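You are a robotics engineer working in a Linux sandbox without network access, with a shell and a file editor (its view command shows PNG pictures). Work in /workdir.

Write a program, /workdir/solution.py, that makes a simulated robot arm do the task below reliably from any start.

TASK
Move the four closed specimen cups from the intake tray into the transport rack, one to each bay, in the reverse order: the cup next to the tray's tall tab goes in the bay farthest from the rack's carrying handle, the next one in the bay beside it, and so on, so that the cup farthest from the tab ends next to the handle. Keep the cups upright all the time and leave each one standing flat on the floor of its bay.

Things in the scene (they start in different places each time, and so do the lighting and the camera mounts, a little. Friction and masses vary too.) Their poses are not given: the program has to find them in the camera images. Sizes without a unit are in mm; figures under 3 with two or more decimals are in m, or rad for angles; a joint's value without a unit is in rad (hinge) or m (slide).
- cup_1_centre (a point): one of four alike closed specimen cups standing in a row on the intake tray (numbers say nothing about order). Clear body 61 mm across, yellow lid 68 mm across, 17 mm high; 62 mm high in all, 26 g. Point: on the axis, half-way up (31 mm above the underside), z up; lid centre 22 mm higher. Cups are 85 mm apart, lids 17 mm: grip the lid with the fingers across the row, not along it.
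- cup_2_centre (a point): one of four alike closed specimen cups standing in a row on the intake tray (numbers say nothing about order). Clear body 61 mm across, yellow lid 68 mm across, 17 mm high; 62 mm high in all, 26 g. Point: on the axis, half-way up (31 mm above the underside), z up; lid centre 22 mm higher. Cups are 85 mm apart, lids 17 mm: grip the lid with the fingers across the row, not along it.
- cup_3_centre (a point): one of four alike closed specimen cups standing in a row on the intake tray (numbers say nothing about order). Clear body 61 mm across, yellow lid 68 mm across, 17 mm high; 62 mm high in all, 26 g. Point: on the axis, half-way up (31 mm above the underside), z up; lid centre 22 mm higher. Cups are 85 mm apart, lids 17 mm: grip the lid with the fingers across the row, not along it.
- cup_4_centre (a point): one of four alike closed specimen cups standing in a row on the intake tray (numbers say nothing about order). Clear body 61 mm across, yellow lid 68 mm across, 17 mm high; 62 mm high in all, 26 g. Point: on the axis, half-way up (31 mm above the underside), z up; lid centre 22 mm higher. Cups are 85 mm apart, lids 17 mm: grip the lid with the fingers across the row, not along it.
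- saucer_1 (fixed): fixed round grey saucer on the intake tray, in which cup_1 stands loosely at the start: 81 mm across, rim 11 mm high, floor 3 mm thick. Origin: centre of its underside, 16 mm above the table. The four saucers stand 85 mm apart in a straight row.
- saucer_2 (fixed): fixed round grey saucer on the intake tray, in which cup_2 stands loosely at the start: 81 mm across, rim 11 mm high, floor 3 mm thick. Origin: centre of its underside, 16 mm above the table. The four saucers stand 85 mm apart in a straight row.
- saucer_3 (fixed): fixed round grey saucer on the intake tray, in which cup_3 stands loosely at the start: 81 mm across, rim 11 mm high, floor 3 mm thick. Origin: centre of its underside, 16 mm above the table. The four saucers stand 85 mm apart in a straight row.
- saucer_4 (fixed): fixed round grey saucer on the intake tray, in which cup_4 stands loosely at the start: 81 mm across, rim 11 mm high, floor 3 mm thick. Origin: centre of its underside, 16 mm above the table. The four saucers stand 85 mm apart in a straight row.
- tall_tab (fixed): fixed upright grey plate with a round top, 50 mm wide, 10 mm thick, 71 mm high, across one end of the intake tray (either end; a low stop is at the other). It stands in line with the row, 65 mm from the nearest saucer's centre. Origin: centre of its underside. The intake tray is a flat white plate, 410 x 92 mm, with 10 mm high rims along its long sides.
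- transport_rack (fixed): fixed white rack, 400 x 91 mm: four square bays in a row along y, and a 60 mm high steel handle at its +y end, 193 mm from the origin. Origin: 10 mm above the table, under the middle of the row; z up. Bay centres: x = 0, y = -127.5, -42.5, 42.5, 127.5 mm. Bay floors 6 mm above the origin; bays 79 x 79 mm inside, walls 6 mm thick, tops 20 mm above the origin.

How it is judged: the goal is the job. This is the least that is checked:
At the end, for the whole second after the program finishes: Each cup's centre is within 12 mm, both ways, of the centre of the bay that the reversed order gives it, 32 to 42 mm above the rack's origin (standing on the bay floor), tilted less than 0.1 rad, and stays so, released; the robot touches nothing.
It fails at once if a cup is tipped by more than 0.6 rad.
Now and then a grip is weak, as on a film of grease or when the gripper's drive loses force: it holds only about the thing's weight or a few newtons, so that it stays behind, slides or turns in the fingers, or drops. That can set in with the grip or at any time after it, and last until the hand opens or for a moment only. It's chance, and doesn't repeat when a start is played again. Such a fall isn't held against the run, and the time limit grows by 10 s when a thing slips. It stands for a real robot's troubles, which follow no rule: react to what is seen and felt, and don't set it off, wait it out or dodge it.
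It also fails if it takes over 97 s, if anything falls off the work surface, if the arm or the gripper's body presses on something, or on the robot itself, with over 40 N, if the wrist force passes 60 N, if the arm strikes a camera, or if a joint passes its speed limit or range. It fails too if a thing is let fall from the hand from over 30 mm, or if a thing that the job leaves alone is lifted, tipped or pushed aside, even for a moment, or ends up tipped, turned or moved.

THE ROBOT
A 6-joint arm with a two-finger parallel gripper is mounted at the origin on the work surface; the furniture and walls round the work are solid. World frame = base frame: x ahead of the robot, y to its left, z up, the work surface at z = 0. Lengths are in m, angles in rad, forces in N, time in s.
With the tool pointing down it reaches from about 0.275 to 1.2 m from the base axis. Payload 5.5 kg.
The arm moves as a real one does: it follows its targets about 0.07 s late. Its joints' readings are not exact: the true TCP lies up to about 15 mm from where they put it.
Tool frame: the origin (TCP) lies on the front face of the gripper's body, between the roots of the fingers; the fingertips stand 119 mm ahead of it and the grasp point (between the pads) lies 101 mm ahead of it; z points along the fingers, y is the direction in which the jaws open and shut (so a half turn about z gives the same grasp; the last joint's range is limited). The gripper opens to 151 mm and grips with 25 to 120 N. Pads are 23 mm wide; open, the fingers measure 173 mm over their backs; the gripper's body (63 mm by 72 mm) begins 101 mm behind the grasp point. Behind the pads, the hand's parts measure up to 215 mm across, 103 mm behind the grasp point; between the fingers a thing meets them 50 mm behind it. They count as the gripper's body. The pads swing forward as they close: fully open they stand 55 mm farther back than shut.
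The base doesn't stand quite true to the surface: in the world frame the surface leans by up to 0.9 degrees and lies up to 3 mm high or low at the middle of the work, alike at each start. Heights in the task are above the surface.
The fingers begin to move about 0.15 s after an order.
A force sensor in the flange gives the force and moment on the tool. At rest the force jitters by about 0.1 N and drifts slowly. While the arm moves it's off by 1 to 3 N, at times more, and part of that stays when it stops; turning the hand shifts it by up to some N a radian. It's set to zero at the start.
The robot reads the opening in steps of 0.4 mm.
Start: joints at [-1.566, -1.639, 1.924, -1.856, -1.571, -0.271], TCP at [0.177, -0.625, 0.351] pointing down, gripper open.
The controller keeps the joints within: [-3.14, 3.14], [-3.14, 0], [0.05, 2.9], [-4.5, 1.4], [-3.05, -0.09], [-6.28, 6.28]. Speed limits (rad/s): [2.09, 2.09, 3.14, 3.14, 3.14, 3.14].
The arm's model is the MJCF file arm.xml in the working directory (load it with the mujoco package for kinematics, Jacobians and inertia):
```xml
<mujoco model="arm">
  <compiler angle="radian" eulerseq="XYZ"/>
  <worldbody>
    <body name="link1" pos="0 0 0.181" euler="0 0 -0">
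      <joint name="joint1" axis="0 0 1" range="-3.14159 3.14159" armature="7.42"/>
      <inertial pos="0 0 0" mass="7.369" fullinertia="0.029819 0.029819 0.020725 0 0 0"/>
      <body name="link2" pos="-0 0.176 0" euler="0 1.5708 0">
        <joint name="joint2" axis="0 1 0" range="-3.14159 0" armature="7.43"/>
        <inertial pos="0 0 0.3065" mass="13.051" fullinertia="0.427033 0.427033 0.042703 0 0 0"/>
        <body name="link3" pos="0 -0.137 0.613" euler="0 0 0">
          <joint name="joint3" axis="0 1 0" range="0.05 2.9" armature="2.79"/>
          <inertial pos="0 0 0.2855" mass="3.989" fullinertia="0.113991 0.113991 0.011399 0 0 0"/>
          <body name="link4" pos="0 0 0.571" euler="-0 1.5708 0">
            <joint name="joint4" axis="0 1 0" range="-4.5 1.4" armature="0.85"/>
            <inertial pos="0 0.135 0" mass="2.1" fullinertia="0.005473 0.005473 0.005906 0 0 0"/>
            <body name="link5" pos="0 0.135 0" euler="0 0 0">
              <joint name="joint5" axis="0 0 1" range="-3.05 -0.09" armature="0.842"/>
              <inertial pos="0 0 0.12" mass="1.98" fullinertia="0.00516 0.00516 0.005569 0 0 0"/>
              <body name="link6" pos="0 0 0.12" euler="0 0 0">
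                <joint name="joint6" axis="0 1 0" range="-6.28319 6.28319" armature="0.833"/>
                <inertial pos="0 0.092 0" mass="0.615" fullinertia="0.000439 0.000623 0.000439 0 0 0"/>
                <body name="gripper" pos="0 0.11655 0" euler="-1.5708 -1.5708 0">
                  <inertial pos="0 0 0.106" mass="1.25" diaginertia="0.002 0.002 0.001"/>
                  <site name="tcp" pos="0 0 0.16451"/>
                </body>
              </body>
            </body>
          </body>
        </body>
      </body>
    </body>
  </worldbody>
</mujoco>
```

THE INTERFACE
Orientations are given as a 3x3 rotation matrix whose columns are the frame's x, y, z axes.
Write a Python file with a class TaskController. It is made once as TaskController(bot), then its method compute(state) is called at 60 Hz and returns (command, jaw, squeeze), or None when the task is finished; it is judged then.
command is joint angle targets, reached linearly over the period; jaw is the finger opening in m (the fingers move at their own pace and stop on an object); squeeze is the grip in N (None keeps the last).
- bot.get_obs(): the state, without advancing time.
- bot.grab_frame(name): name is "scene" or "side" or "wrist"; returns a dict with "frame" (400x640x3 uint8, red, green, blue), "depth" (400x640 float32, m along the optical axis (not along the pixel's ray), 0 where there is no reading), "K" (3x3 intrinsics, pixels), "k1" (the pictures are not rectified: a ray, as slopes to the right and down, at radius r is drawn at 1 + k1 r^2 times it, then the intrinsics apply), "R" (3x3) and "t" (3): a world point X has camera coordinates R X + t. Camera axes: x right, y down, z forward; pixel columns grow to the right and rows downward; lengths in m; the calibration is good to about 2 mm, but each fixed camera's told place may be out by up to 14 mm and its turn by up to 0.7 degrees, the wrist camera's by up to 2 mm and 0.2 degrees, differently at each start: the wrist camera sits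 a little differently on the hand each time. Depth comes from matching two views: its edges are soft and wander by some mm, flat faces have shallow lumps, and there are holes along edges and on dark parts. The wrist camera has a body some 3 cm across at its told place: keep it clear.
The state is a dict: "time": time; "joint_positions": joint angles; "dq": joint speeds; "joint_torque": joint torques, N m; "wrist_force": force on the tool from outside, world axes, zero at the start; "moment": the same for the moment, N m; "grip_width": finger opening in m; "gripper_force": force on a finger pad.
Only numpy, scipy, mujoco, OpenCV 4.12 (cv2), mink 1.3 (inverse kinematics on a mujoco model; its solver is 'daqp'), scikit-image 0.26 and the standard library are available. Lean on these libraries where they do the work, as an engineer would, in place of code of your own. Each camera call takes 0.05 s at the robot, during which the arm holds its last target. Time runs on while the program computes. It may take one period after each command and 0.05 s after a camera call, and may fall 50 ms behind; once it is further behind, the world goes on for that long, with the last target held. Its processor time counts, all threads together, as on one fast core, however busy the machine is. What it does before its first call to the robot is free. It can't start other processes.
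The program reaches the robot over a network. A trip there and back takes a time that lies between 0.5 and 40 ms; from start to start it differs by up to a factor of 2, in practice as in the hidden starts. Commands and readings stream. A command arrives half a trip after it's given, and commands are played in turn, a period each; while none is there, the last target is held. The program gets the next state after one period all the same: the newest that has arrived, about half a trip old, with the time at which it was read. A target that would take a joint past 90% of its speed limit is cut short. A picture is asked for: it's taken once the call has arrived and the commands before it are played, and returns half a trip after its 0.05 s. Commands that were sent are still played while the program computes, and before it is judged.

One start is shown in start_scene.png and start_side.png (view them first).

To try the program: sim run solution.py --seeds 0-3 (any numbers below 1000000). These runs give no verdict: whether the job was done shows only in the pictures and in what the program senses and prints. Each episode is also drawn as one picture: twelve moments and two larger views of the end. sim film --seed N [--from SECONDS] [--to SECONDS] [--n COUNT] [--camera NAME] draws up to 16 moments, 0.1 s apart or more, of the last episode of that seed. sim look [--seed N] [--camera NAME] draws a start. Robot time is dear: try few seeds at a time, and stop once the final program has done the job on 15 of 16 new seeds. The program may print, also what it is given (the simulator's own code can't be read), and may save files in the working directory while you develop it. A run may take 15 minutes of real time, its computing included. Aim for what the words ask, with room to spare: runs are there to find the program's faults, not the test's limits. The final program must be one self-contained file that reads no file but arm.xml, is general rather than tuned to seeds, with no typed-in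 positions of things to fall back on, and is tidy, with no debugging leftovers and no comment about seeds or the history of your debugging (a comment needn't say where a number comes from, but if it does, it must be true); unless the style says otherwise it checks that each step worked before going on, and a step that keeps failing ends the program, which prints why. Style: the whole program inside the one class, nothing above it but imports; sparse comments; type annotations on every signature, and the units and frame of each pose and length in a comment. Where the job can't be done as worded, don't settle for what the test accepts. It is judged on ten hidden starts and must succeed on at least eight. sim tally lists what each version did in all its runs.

```bash
cd /workdir; ls -la; sim --help; nproc
```

View /workdir/start_scene.png

View /workdir/start_side.png

```text
total 764
drwxr-xr-x  3 agent agent   4096 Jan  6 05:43 .
drwxr-xr-x 23 root  root    4096 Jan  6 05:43 ..
-rw-r--r--  1 agent agent   1917 Jan  1  1970 arm.xml
drwxr-xr-x  2 agent agent   4096 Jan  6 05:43 pics
-rw-r--r--  1 agent agent 392803 Jan  1  1970 start_scene.png
-rw-r--r--  1 agent agent 370582 Jan  1  1970 start_side.png
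usage: sim [-h] {run,look,film,tally} ...

positional arguments:
  {run,look,film,tally}

options:
  -h, --help            show this help message and exit
4
```

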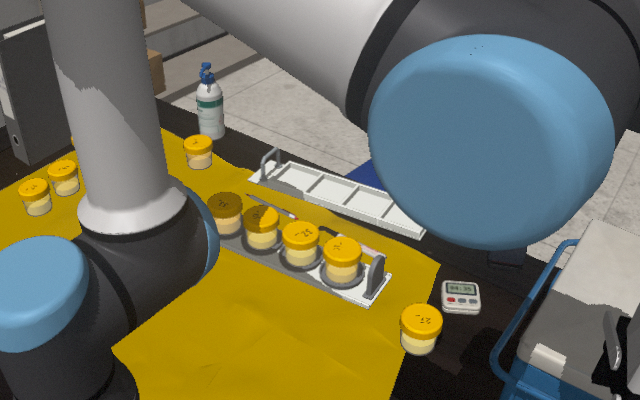

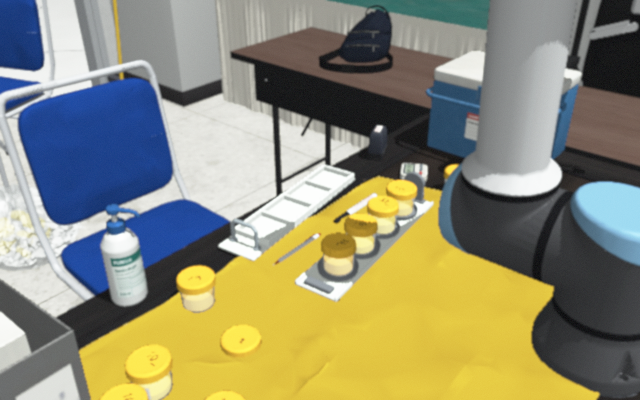

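```bash
cd /workdir; sim run --help; sim look --help; sim film --help; ls pics; for s in 1 2 3; do sim look --seed $s; done; sim look --seed 1 --camera wrist; ls pics
```

```text
usage: sim run [-h] [--seeds SEEDS] [--film] program

positional arguments:
  program

options:
  -h, --help     show this help message and exit
  --seeds SEEDS
  --film
usage: sim look [-h] [--seed SEED] [--camera CAMERA]

options:
  -h, --help       show this help message and exit
  --seed SEED
  --camera CAMERA
usage: sim film [-h] [--seed SEED] [--from START] [--to STOP] [--n N]
                [--camera CAMERA]

options:
  -h, --help       show this help message and exit
  --seed SEED
  --from START
  --to STOP
  --n N
  --camera CAMERA
picture: /workdir/pics/look_1.png
picture: /workdir/pics/look_2.png
picture: /workdir/pics/look_3.png
picture: /workdir/pics/look_4.png
look_1.png
look_2.png
look_3.png
look_4.png
```

View /workdir/pics/look_1.png

View /workdir/pics/look_2.png

View /workdir/pics/look_3.png

View /workdir/pics/look_4.png

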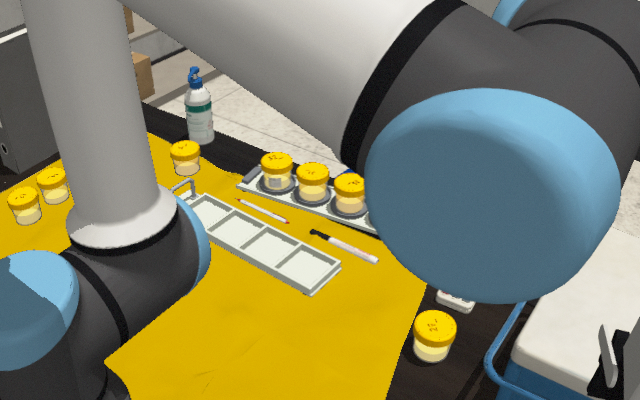

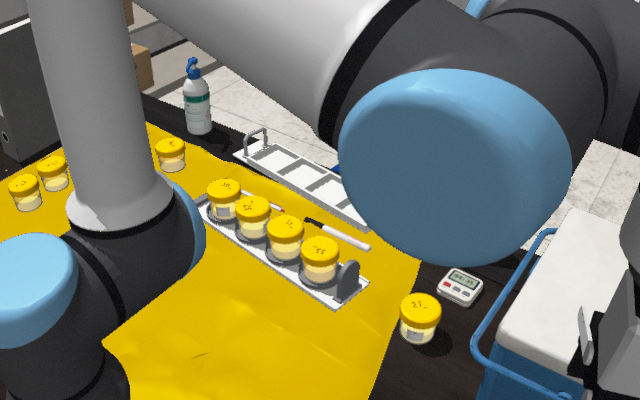

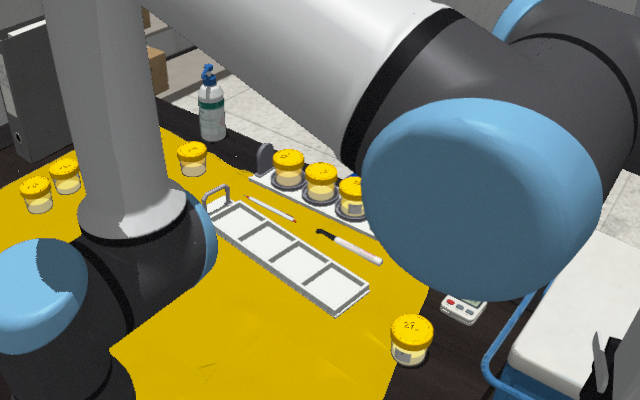

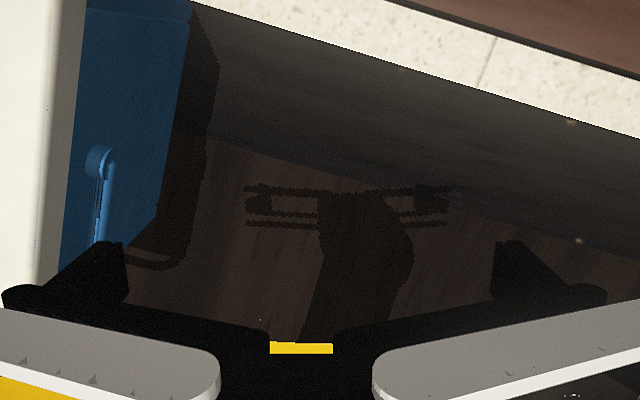

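```bash
cd /workdir; mkdir -p dev data; cat > dev/p0.py <<'E'
import numpy as np, pickle, time
class TaskController:
    def __init__(s,bot):
        s.bot=bot
    def compute(s,state):
        d={n:s.bot.grab_frame(n) for n in ('scene','side','wrist')}
        d['state']=state
        print(state)
        for n in ('scene','side','wrist'):
            f=d[n]; print(n,f['K'],f['k1'],f['R'],-np.array(f['R']).T@f['t'], f.keys())
        pickle.dump(d,open('/workdir/data/p0.pkl','wb'))
        return None
E
sim run dev/p0.py --seeds 0; ls data pics
```

```text
seed 0: ran (1.57 s)
  peaks (forces smoothed over 0.04 s; joint_speed as a share of its limit): {'wrist_N': 0.03, 'joint_speed': 0.0}
  printed:
    {'time': 0.0, 'joint_positions': array([-1.56600128, -1.63870051,  1.92420254, -1.85629966, -1.57079943,
           -0.27100367]), 'dq': array([ 0.00126066, -0.00091418, -0.0033747 , -0.00064436, -0.00294881,
           -0.00012953]), 'joint_torque': array([ 3.24928321e-01, -4.17802417e+01, -4.67617138e+01, -4.44418476e+00,
           -8.61283922e-03,  2.54742979e-03]), 'wrist_force': array([0., 0., 0.]), 'moment': array([-4.64449485e-05, -6.53495264e-04,  3.95306081e-04]), 'gripper_force': 0.0, 'grip_width': 0.15092}
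    scene [[609.40108891   0.         309.98502231]
     [  0.         609.40108891 202.2940659 ]
     [  0.           0.           1.        ]] -0.20645179316767917 [[ 0.58026149 -0.81418513 -0.01997928]
     [-0.49988568 -0.33668203 -0.79797213]
     [ 0.64297038  0.47301985 -0.60236311]] [-0.19690766 -0.58552718  0.76047174] dict_keys(['frame', 'depth', 'K', 'k1', 'R', 't'])
    side [[608.66583781   0.         328.45535293]
     [  0.         608.66583781 192.80300823]
     [  0.           0.           1.        ]] 0.0684283940773907 [[-0.78121683 -0.62422873 -0.00622448]
     [-0.29422876  0.37698212 -0.87824479]
     [ 0.55057215 -0.6842682  -0.47817083]] [-0.18249689  0.87843578  0.68731426] dict_keys(['frame', 'depth', 'K', 'k1', 'R', 't'])
    wrist [[448.5307122    0.         322.48242106]
     [  0.         448.5307122  199.76259911]
     [  0.           0.           1.        ]] 0.012682413527685071 [[-9.62411015e-01 -2.71596769e-01  4.83130529e-04]
     [-2.58534068e-01  9.16665100e-01  3.04770783e-01]
     [-8.32176289e-02  2.93189853e-01 -9.52425607e-01]] [ 0.19557306 -0.70516795  0.45573037] dict_keys(['frame', 'depth', 'K', 'k1', 'R', 't'])
1 run
data:
p0.pkl

pics:
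look_1.png
look_2.png
look_3.png
look_4.png
```

```bash
cd /workdir; cat > dev/u.py <<'E'
import numpy as np, pickle, cv2, mujoco
m=mujoco.MjModel.from_xml_path('/workdir/arm.xml'); d=mujoco.MjData(m)
def fk(q):
    d.qpos[:]=q; mujoco.mj_kinematics(m,d); return d.site_xpos[0].copy(), d.site_xmat[0].reshape(3,3).copy()
def cloud(f):
    K=np.array(f['K']); v,u=np.mgrid[:400,:640]
    xd=(u-K[0,2])/K[0,0]; yd=(v-K[1,2])/K[1,1]; x,y=xd,yd
    for _ in range(10):
        s=1+f['k1']*(x*x+y*y); x,y=xd/s,yd/s
    z=f['depth']; P=np.stack([x*z,y*z,z],-1)
    return (P-f['t'])@np.array(f['R']), z>0
def top(f,x0=-0.2,x1=1.1,y0=-1,y1=0.9,res=0.002,zmax=0.4):
    P,ok=cloud(f); ok=ok&(P[...,2]<zmax)&(P[...,2]>-0.05); p=P[ok]; c=f['frame'][ok]
    o=np.argsort(p[:,2]); p=p[o]; c=c[o]
    H,W=int((x1-x0)/res),int((y1-y0)/res)
    i=((x1-p[:,0])/res).astype(int); j=((y1-p[:,1])/res).astype(int); k=(i>=0)&(i<H)&(j>=0)&(j<W)
    im=np.zeros((H,W,3),np.uint8); h=np.full((H,W),np.nan); im[i[k],j[k]]=c[k]; h[i[k],j[k]]=p[k,2]
    return im[...,::-1].copy(),h
def hcol(h,lo=-0.02,hi=0.12):
    im=cv2.applyColorMap((np.clip((np.nan_to_num(h,nan=lo)-lo)/(hi-lo),0,1)*255).astype(np.uint8),cv2.COLORMAP_TURBO); im[np.isnan(h)]=0; return im
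E
cat > dev/a.py <<'E'
from u import *
D=pickle.load(open('/workdir/data/p0.pkl','rb'))
p,R=fk(D['state']['joint_positions']); print(p,R)
f=D['wrist']; c=-f['R'].T@f['t']; print(R.T@(c-p), R.T@f['R'].T)
rows=[]
for n in ('scene','side'):
    im,h=top(D[n],res=0.0025); rows.append(np.hstack([im,hcol(h,hi=0.3)]))
cv2.imwrite('/workdir/data/t.png',np.vstack(rows))
P,ok=cloud(f); T=(P-p)@R
z=f['depth'].copy(); z[~ok]=np.nan
cv2.imwrite('/workdir/data/w.png',hcol(z,0,0.6)); print(np.nanmin(z))
E
cd dev; python a.py
```

View /workdir/data/t.png

View /workdir/data/w.png

```text
[ 0.17699963 -0.62545145  0.35070871] [[ 2.72319085e-01 -9.62207003e-01 -6.67033532e-06]
 [-9.62207003e-01 -2.72319085e-01  5.03237102e-06]
 [-6.65864225e-06  5.04783268e-06 -1.00000000e+00]]
[ 0.08176098  0.00383738 -0.10502218] [[-7.50577348e-04 -9.52427368e-01 -3.04764737e-01]
 [ 9.99999604e-01 -8.60571834e-04  2.26584997e-04]
 [-4.78077700e-04 -3.04764446e-01  9.52427637e-01]]
0.08344127
```

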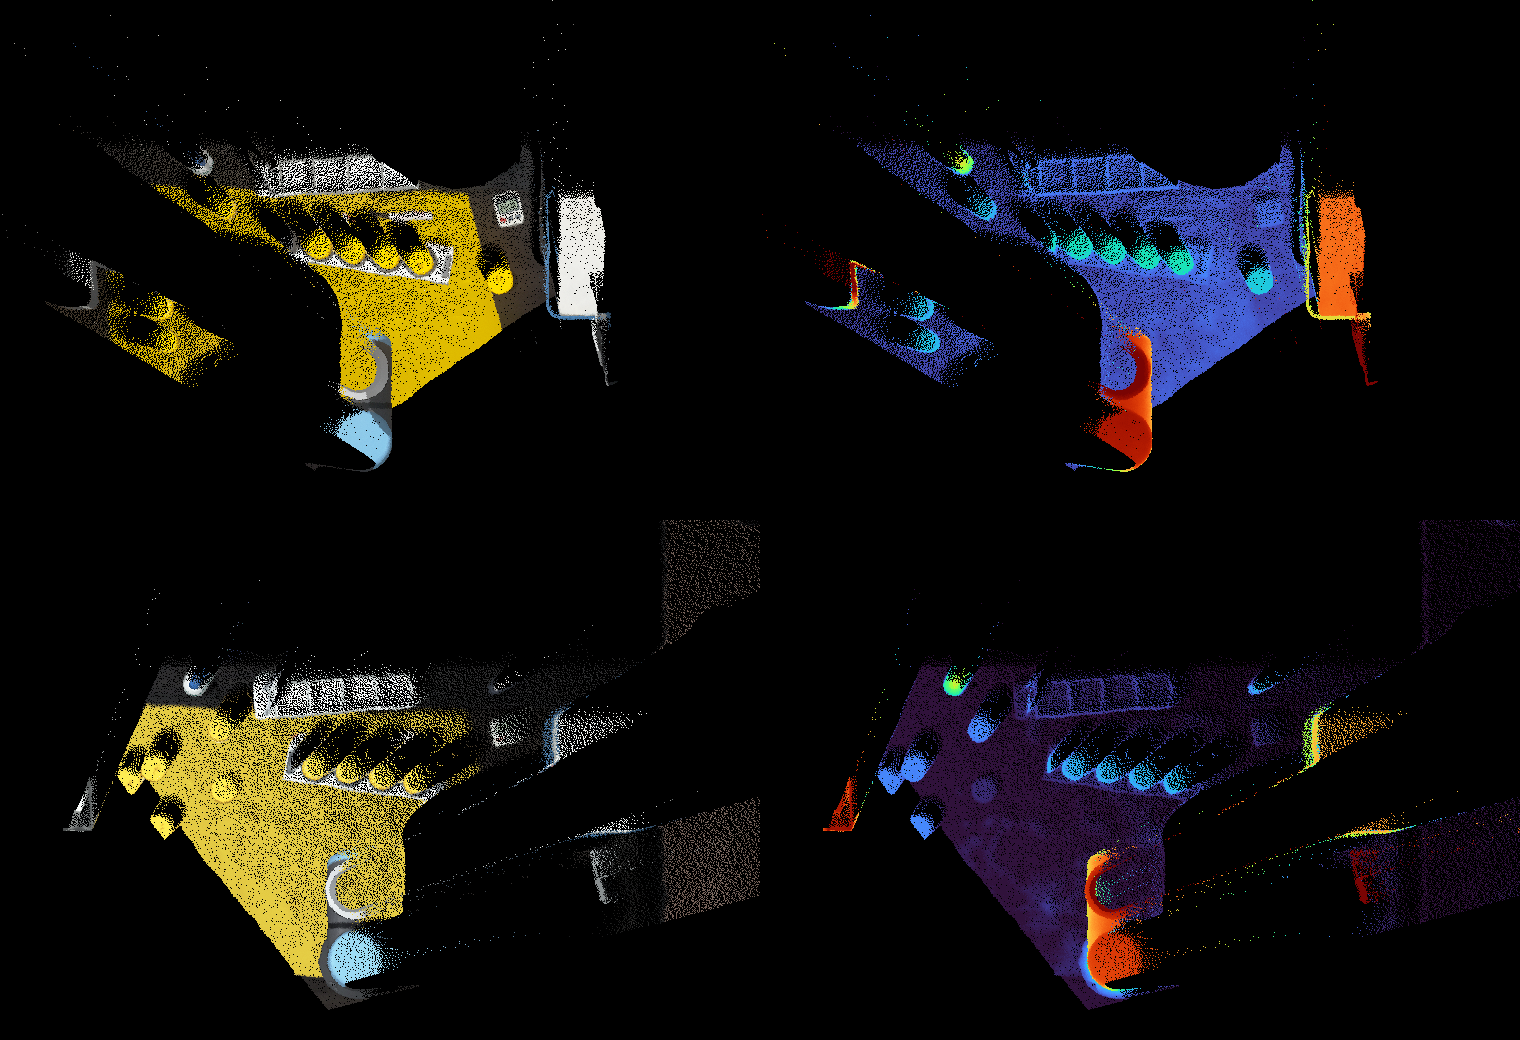

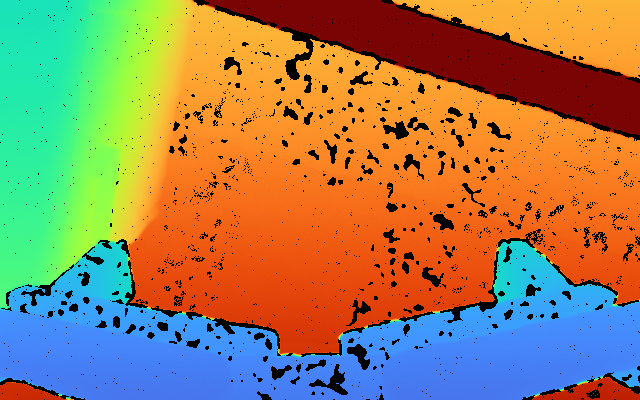

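```bash
cd /workdir; cat > dev/p1.py <<'E'
import numpy as np, pickle, time, mujoco, mink, glob
from scipy.spatial.transform import Rotation as Rot
class TaskController:
    def __init__(s,bot):
        s.m=mujoco.MjModel.from_xml_path('arm.xml'); s.c=mink.Configuration(s.m)
        s.t=mink.FrameTask('tcp','site',1.,1.)
        s.bot=bot; s.q=np.array(bot.get_obs()['joint_positions']); s.jaw=0.151; s.g=s.run(); s.out=[]
    def compute(s,state):
        s.s=state
        try: next(s.g)
        except StopIteration: return None
        return s.q.copy(),s.jaw,40.
    def move(s,p,yaw,T):
        s.c.update(s.q); X=s.c.get_transform_frame_to_world('tcp','site'); p0=X.translation().copy(); R0=Rot.from_matrix(X.rotation().as_matrix())
        R1=Rot.from_euler('z',yaw)*Rot.from_euler('x',np.pi); w=(R1*R0.inv()).as_rotvec(); n=int(T*60)
        for i in range(1,n+1):
            u=i/n; u=u**3*(10-15*u+6*u*u)
            s.t.set_target(mink.SE3.from_rotation_and_translation(mink.SO3.from_matrix((Rot.from_rotvec(w*u)*R0).as_matrix()),p0+(np.array(p)-p0)*u))
            for _ in range(2): s.c.integrate_inplace(mink.solve_ik(s.c,[s.t],1.,'daqp',1e-8),1.)
            s.q=s.c.q.copy(); yield
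        for _ in range(20): yield
    def snap(s,tag,n='wrist'):
        f=s.bot.grab_frame(n); f['state']=s.s; f['cmd']=s.q.copy(); f['tag']=tag; s.out.append(f); print(tag,s.s['time'],s.s['grip_width'],s.s['wrist_force'].round(2),np.abs(s.q-s.s['joint_positions']).max())
    def run(s):
        yield from s.move([0.22,-0.6,0.47],-1.29,0.9)
        yield from s.move([0.66,-0.03,0.52],0,2.2); s.snap('survey')
        for x,y in ((0.48,-0.14),(0.48,0.06),(0.67,0.06),(0.67,-0.14)):
            yield from s.move([x,y,0.29],-np.pi/2,1.8 if (x,y)==(0.48,-0.14) else 1); s.snap('close')
        k=len(glob.glob('data/p1_*'))
        if k==0:
            for j in (0.12,0.1,0.085,0.068,0.04,0.0):
                s.jaw=j
                for i in range(50):
                    yield
                    if j==0.12 and i%4==0: print(s.s['time'],s.s['grip_width'])
                s.snap('jaw')
        pickle.dump(s.out,open(f'data/p1_{k}.pkl','wb'))
E
sim run dev/p1.py --seeds 0-2; ls data pics
cat > dev/b.py <<'E'
from u import *
import sys
for k in range(3):
    D=pickle.load(open(f'/workdir/data/p1_{k}.pkl','rb'))
    rows=[]
    for f in D[:5]:
        P,ok=cloud(f); h=P[...,2].copy(); h[~ok]=np.nan
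        rows.append(np.hstack([f['frame'][...,::-1],hcol(h,-0.02,0.1)]))
    cv2.imwrite(f'/workdir/data/v{k}.png',np.vstack(rows))
E
cd dev; python b.py
```

View /workdir/data/v0.png

View /workdir/data/v1.png

```text
seed 0: ran (17.25 s)
  peaks (forces smoothed over 0.04 s; joint_speed as a share of its limit): {'wrist_N': 2.07, 'joint_speed': 0.55}
  printed:
    survey 3.75 0.15092 [-8.45 -3.47 -0.53] 1.084936406414716e-05
    close 5.9833 0.15092 [ 1.77 -0.52 -0.2 ] 8.218318887975862e-06
    close 7.4083 0.15092 [ 1.59 -0.63 -0.05] 3.362532460784995e-05
    close 8.8333 0.15092 [ 1.35 -0.48 -0.33] 3.1012341262570686e-05
    close 10.2667 0.15092 [ 1.51 -0.09 -0.5 ] 2.519566226283354e-05
    10.375 0.15092
    10.4417 0.15092
    10.5083 0.15092
    10.575 0.14895999999999998
    10.6417 0.141904
    10.7083 0.13328
    10.775 0.123088
    10.8417 0.119952
    10.9083 0.119952
    10.975 0.119952
    11.0417 0.119952
    11.1083 0.119952
    11.175 0.119952
    jaw 11.1917 0.119952 [ 1.58 -0.31 -0.12] 2.3788372773836386e-06
    jaw 12.1167 0.09996 [ 1.91 -0.27 -0.38] 1.8792227685082707e-06
    jaw 13.05 0.085064 [ 1.79 -0.32 -0.2 ] 2.3234817034811783e-06
    jaw 13.9833 0.067816 [ 1.86 -0.28 -0.08] 2.134589088154115e-06
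    jaw 14.9083 0.039984 [ 1.61 -0.17 -0.24] 2.4967141050158403e-06
    jaw 15.8333 -0.0 [ 1.73 -0.21 -0.04] 2.0631086268263488e-06
seed 1: ran (17.25 s)
  peaks (forces smoothed over 0.04 s; joint_speed as a share of its limit): {'wrist_N': 2.07, 'joint_speed': 0.55}
  printed:
    survey 3.75 0.15092 [ 2.22  6.06 -0.34] 1.0827342467767398e-05
    close 5.9833 0.15092 [-1.2  -0.44  0.4 ] 4.576295352998194e-06
    close 7.4167 0.15092 [-1.58 -0.81 -0.07] 3.161374208804357e-05
    close 8.8417 0.15092 [-1.27 -0.2   0.29] 3.086768553761665e-05
    close 10.2667 0.15092 [-0.49 -0.3  -0.27] 2.6996470412099516e-05
    10.375 0.15092
    10.4417 0.15092
    10.5083 0.15092
    10.575 0.14895999999999998
    10.6417 0.141904
    10.7083 0.13328
    10.775 0.123088
    10.8417 0.119952
    10.9083 0.119952
    10.975 0.119952
    11.0417 0.119952
    11.1083 0.119952
    11.175 0.119952
    jaw 11.1917 0.119952 [-0.48 -0.27 -0.07] 3.931342580809627e-06
    jaw 12.125 0.09996 [-0.19 -0.65 -0.26] 1.5705869118587401e-06
    jaw 13.0583 0.085064 [-0.81 -0.59  0.12] 2.6062741309562654e-06
    jaw 13.9833 0.067816 [-0.46 -0.3   0.32] 1.7193145556149148e-06
    jaw 14.9083 0.039984 [-0.77 -0.38  0.12] 2.0027161062863286e-06
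    jaw 15.8333 -0.0 [-0.6  -0.33  0.08] 2.0092926055759186e-06
seed 2: ran (17.12 s)
  peaks (forces smoothed over 0.04 s; joint_speed as a share of its limit): {'wrist_N': 2.07, 'joint_speed': 0.55}
  printed:
    survey 3.75 0.15092 [-0.49  1.37  0.48] 8.452938257130782e-06
    close 5.9667 0.15092 [-0.13 -0.93  0.48] 4.923252779009957e-06
    close 7.3833 0.15092 [-0.33 -0.7  -0.01] 2.98490937133411e-05
    close 8.8 0.15092 [-0.7  -1.01 -0.38] 2.5045566522940987e-05
    close 10.2167 0.15092 [-0.2  -0.61 -0.33] 2.2379660326254935e-05
    10.3167 0.15092
    10.3833 0.15092
    10.45 0.15092
    10.5167 0.148176
    10.5833 0.140728
    10.65 0.132104
    10.7167 0.12151999999999999
    10.7833 0.119952
    10.85 0.119952
    10.9167 0.119952
    10.9833 0.119952
    11.05 0.119952
    11.1167 0.119952
    jaw 11.1333 0.119952 [-0.02 -1.09 -0.59] 2.0018090656215293e-06
    jaw 12.05 0.09996 [-0.05 -1.14 -0.32] 3.821582898133613e-06
    jaw 12.9667 0.085064 [-0.1  -1.12 -0.17] 1.3245479129064819e-06
    jaw 13.8833 0.067816 [-0.02 -0.96 -0.48] 2.2223326574533075e-06
    jaw 14.8 0.039984 [-0.12 -1.1  -0.55] 1.8180902922604325e-06
    jaw 15.7167 -0.0 [-0.04 -1.27 -0.25] 1.9321541959715915e-06
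seed 0 drawn, picture: /workdir/pics/film_4_0.png
seed 1 drawn, picture: /workdir/pics/film_4_1.png
seed 2 drawn, picture: /workdir/pics/film_4_2.png
3 run
data:
p0.pkl
p1_0.pkl
t.png
w.png

pics:
film_4_0.png
film_4_1.png
film_4_2.png
look_1.png
look_2.png
look_3.png
look_4.png
Traceback (most recent call last):
  File "/workdir/dev/b.py", line 4, in <module>
    D=pickle.load(open(f'/workdir/data/p1_{k}.pkl','rb'))
                  ~~~~^^^^^^^^^^^^^^^^^^^^^^^^^^^^^^^^^^
FileNotFoundError: [Errno 2] No such file or directory: '/workdir/data/p1_1.pkl'
```

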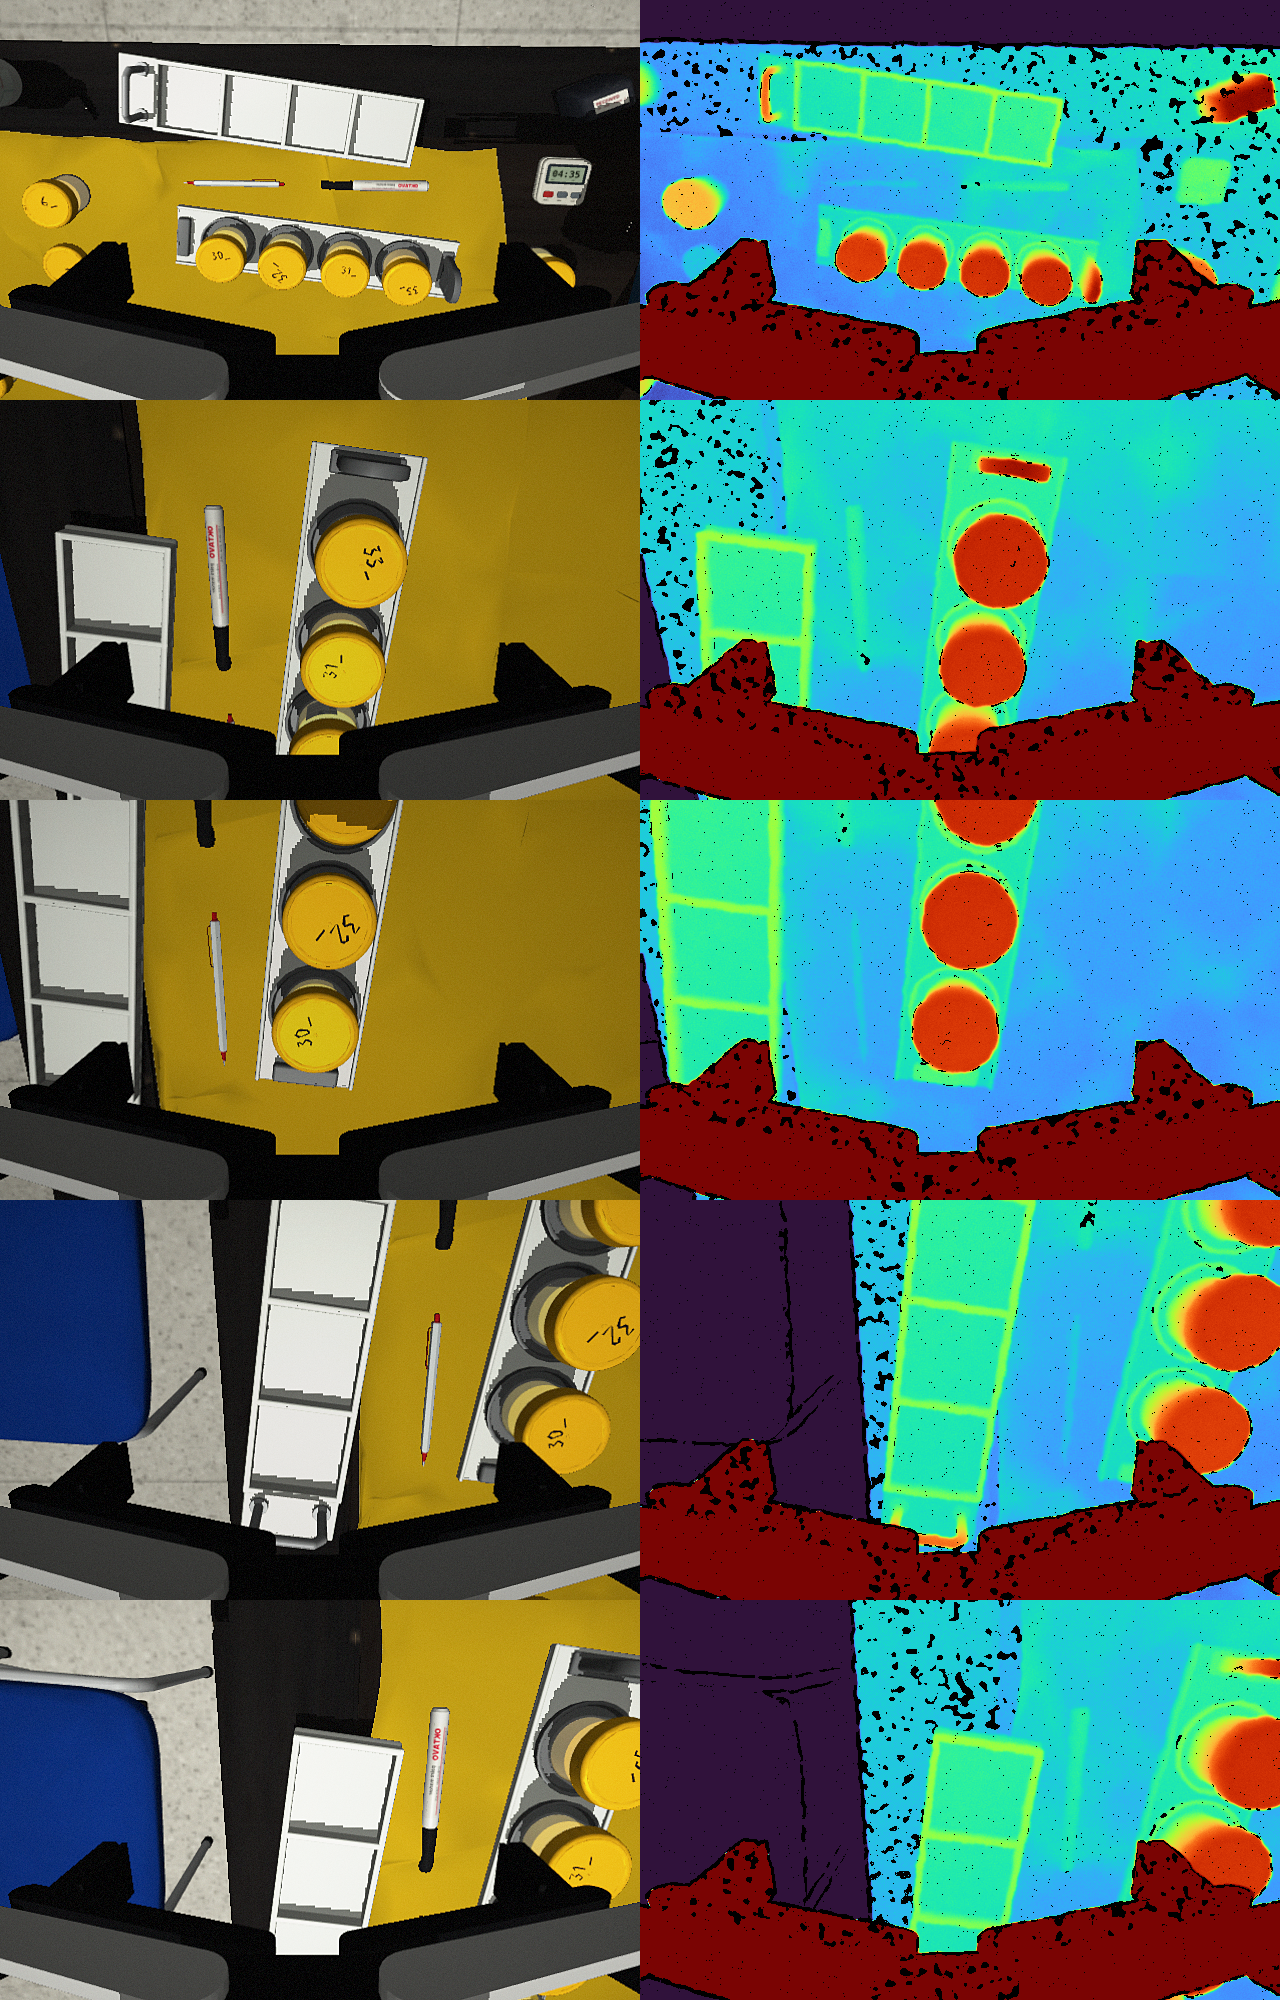

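```text
The path /workdir/data/v1.png does not exist. Please provide a valid path.
```

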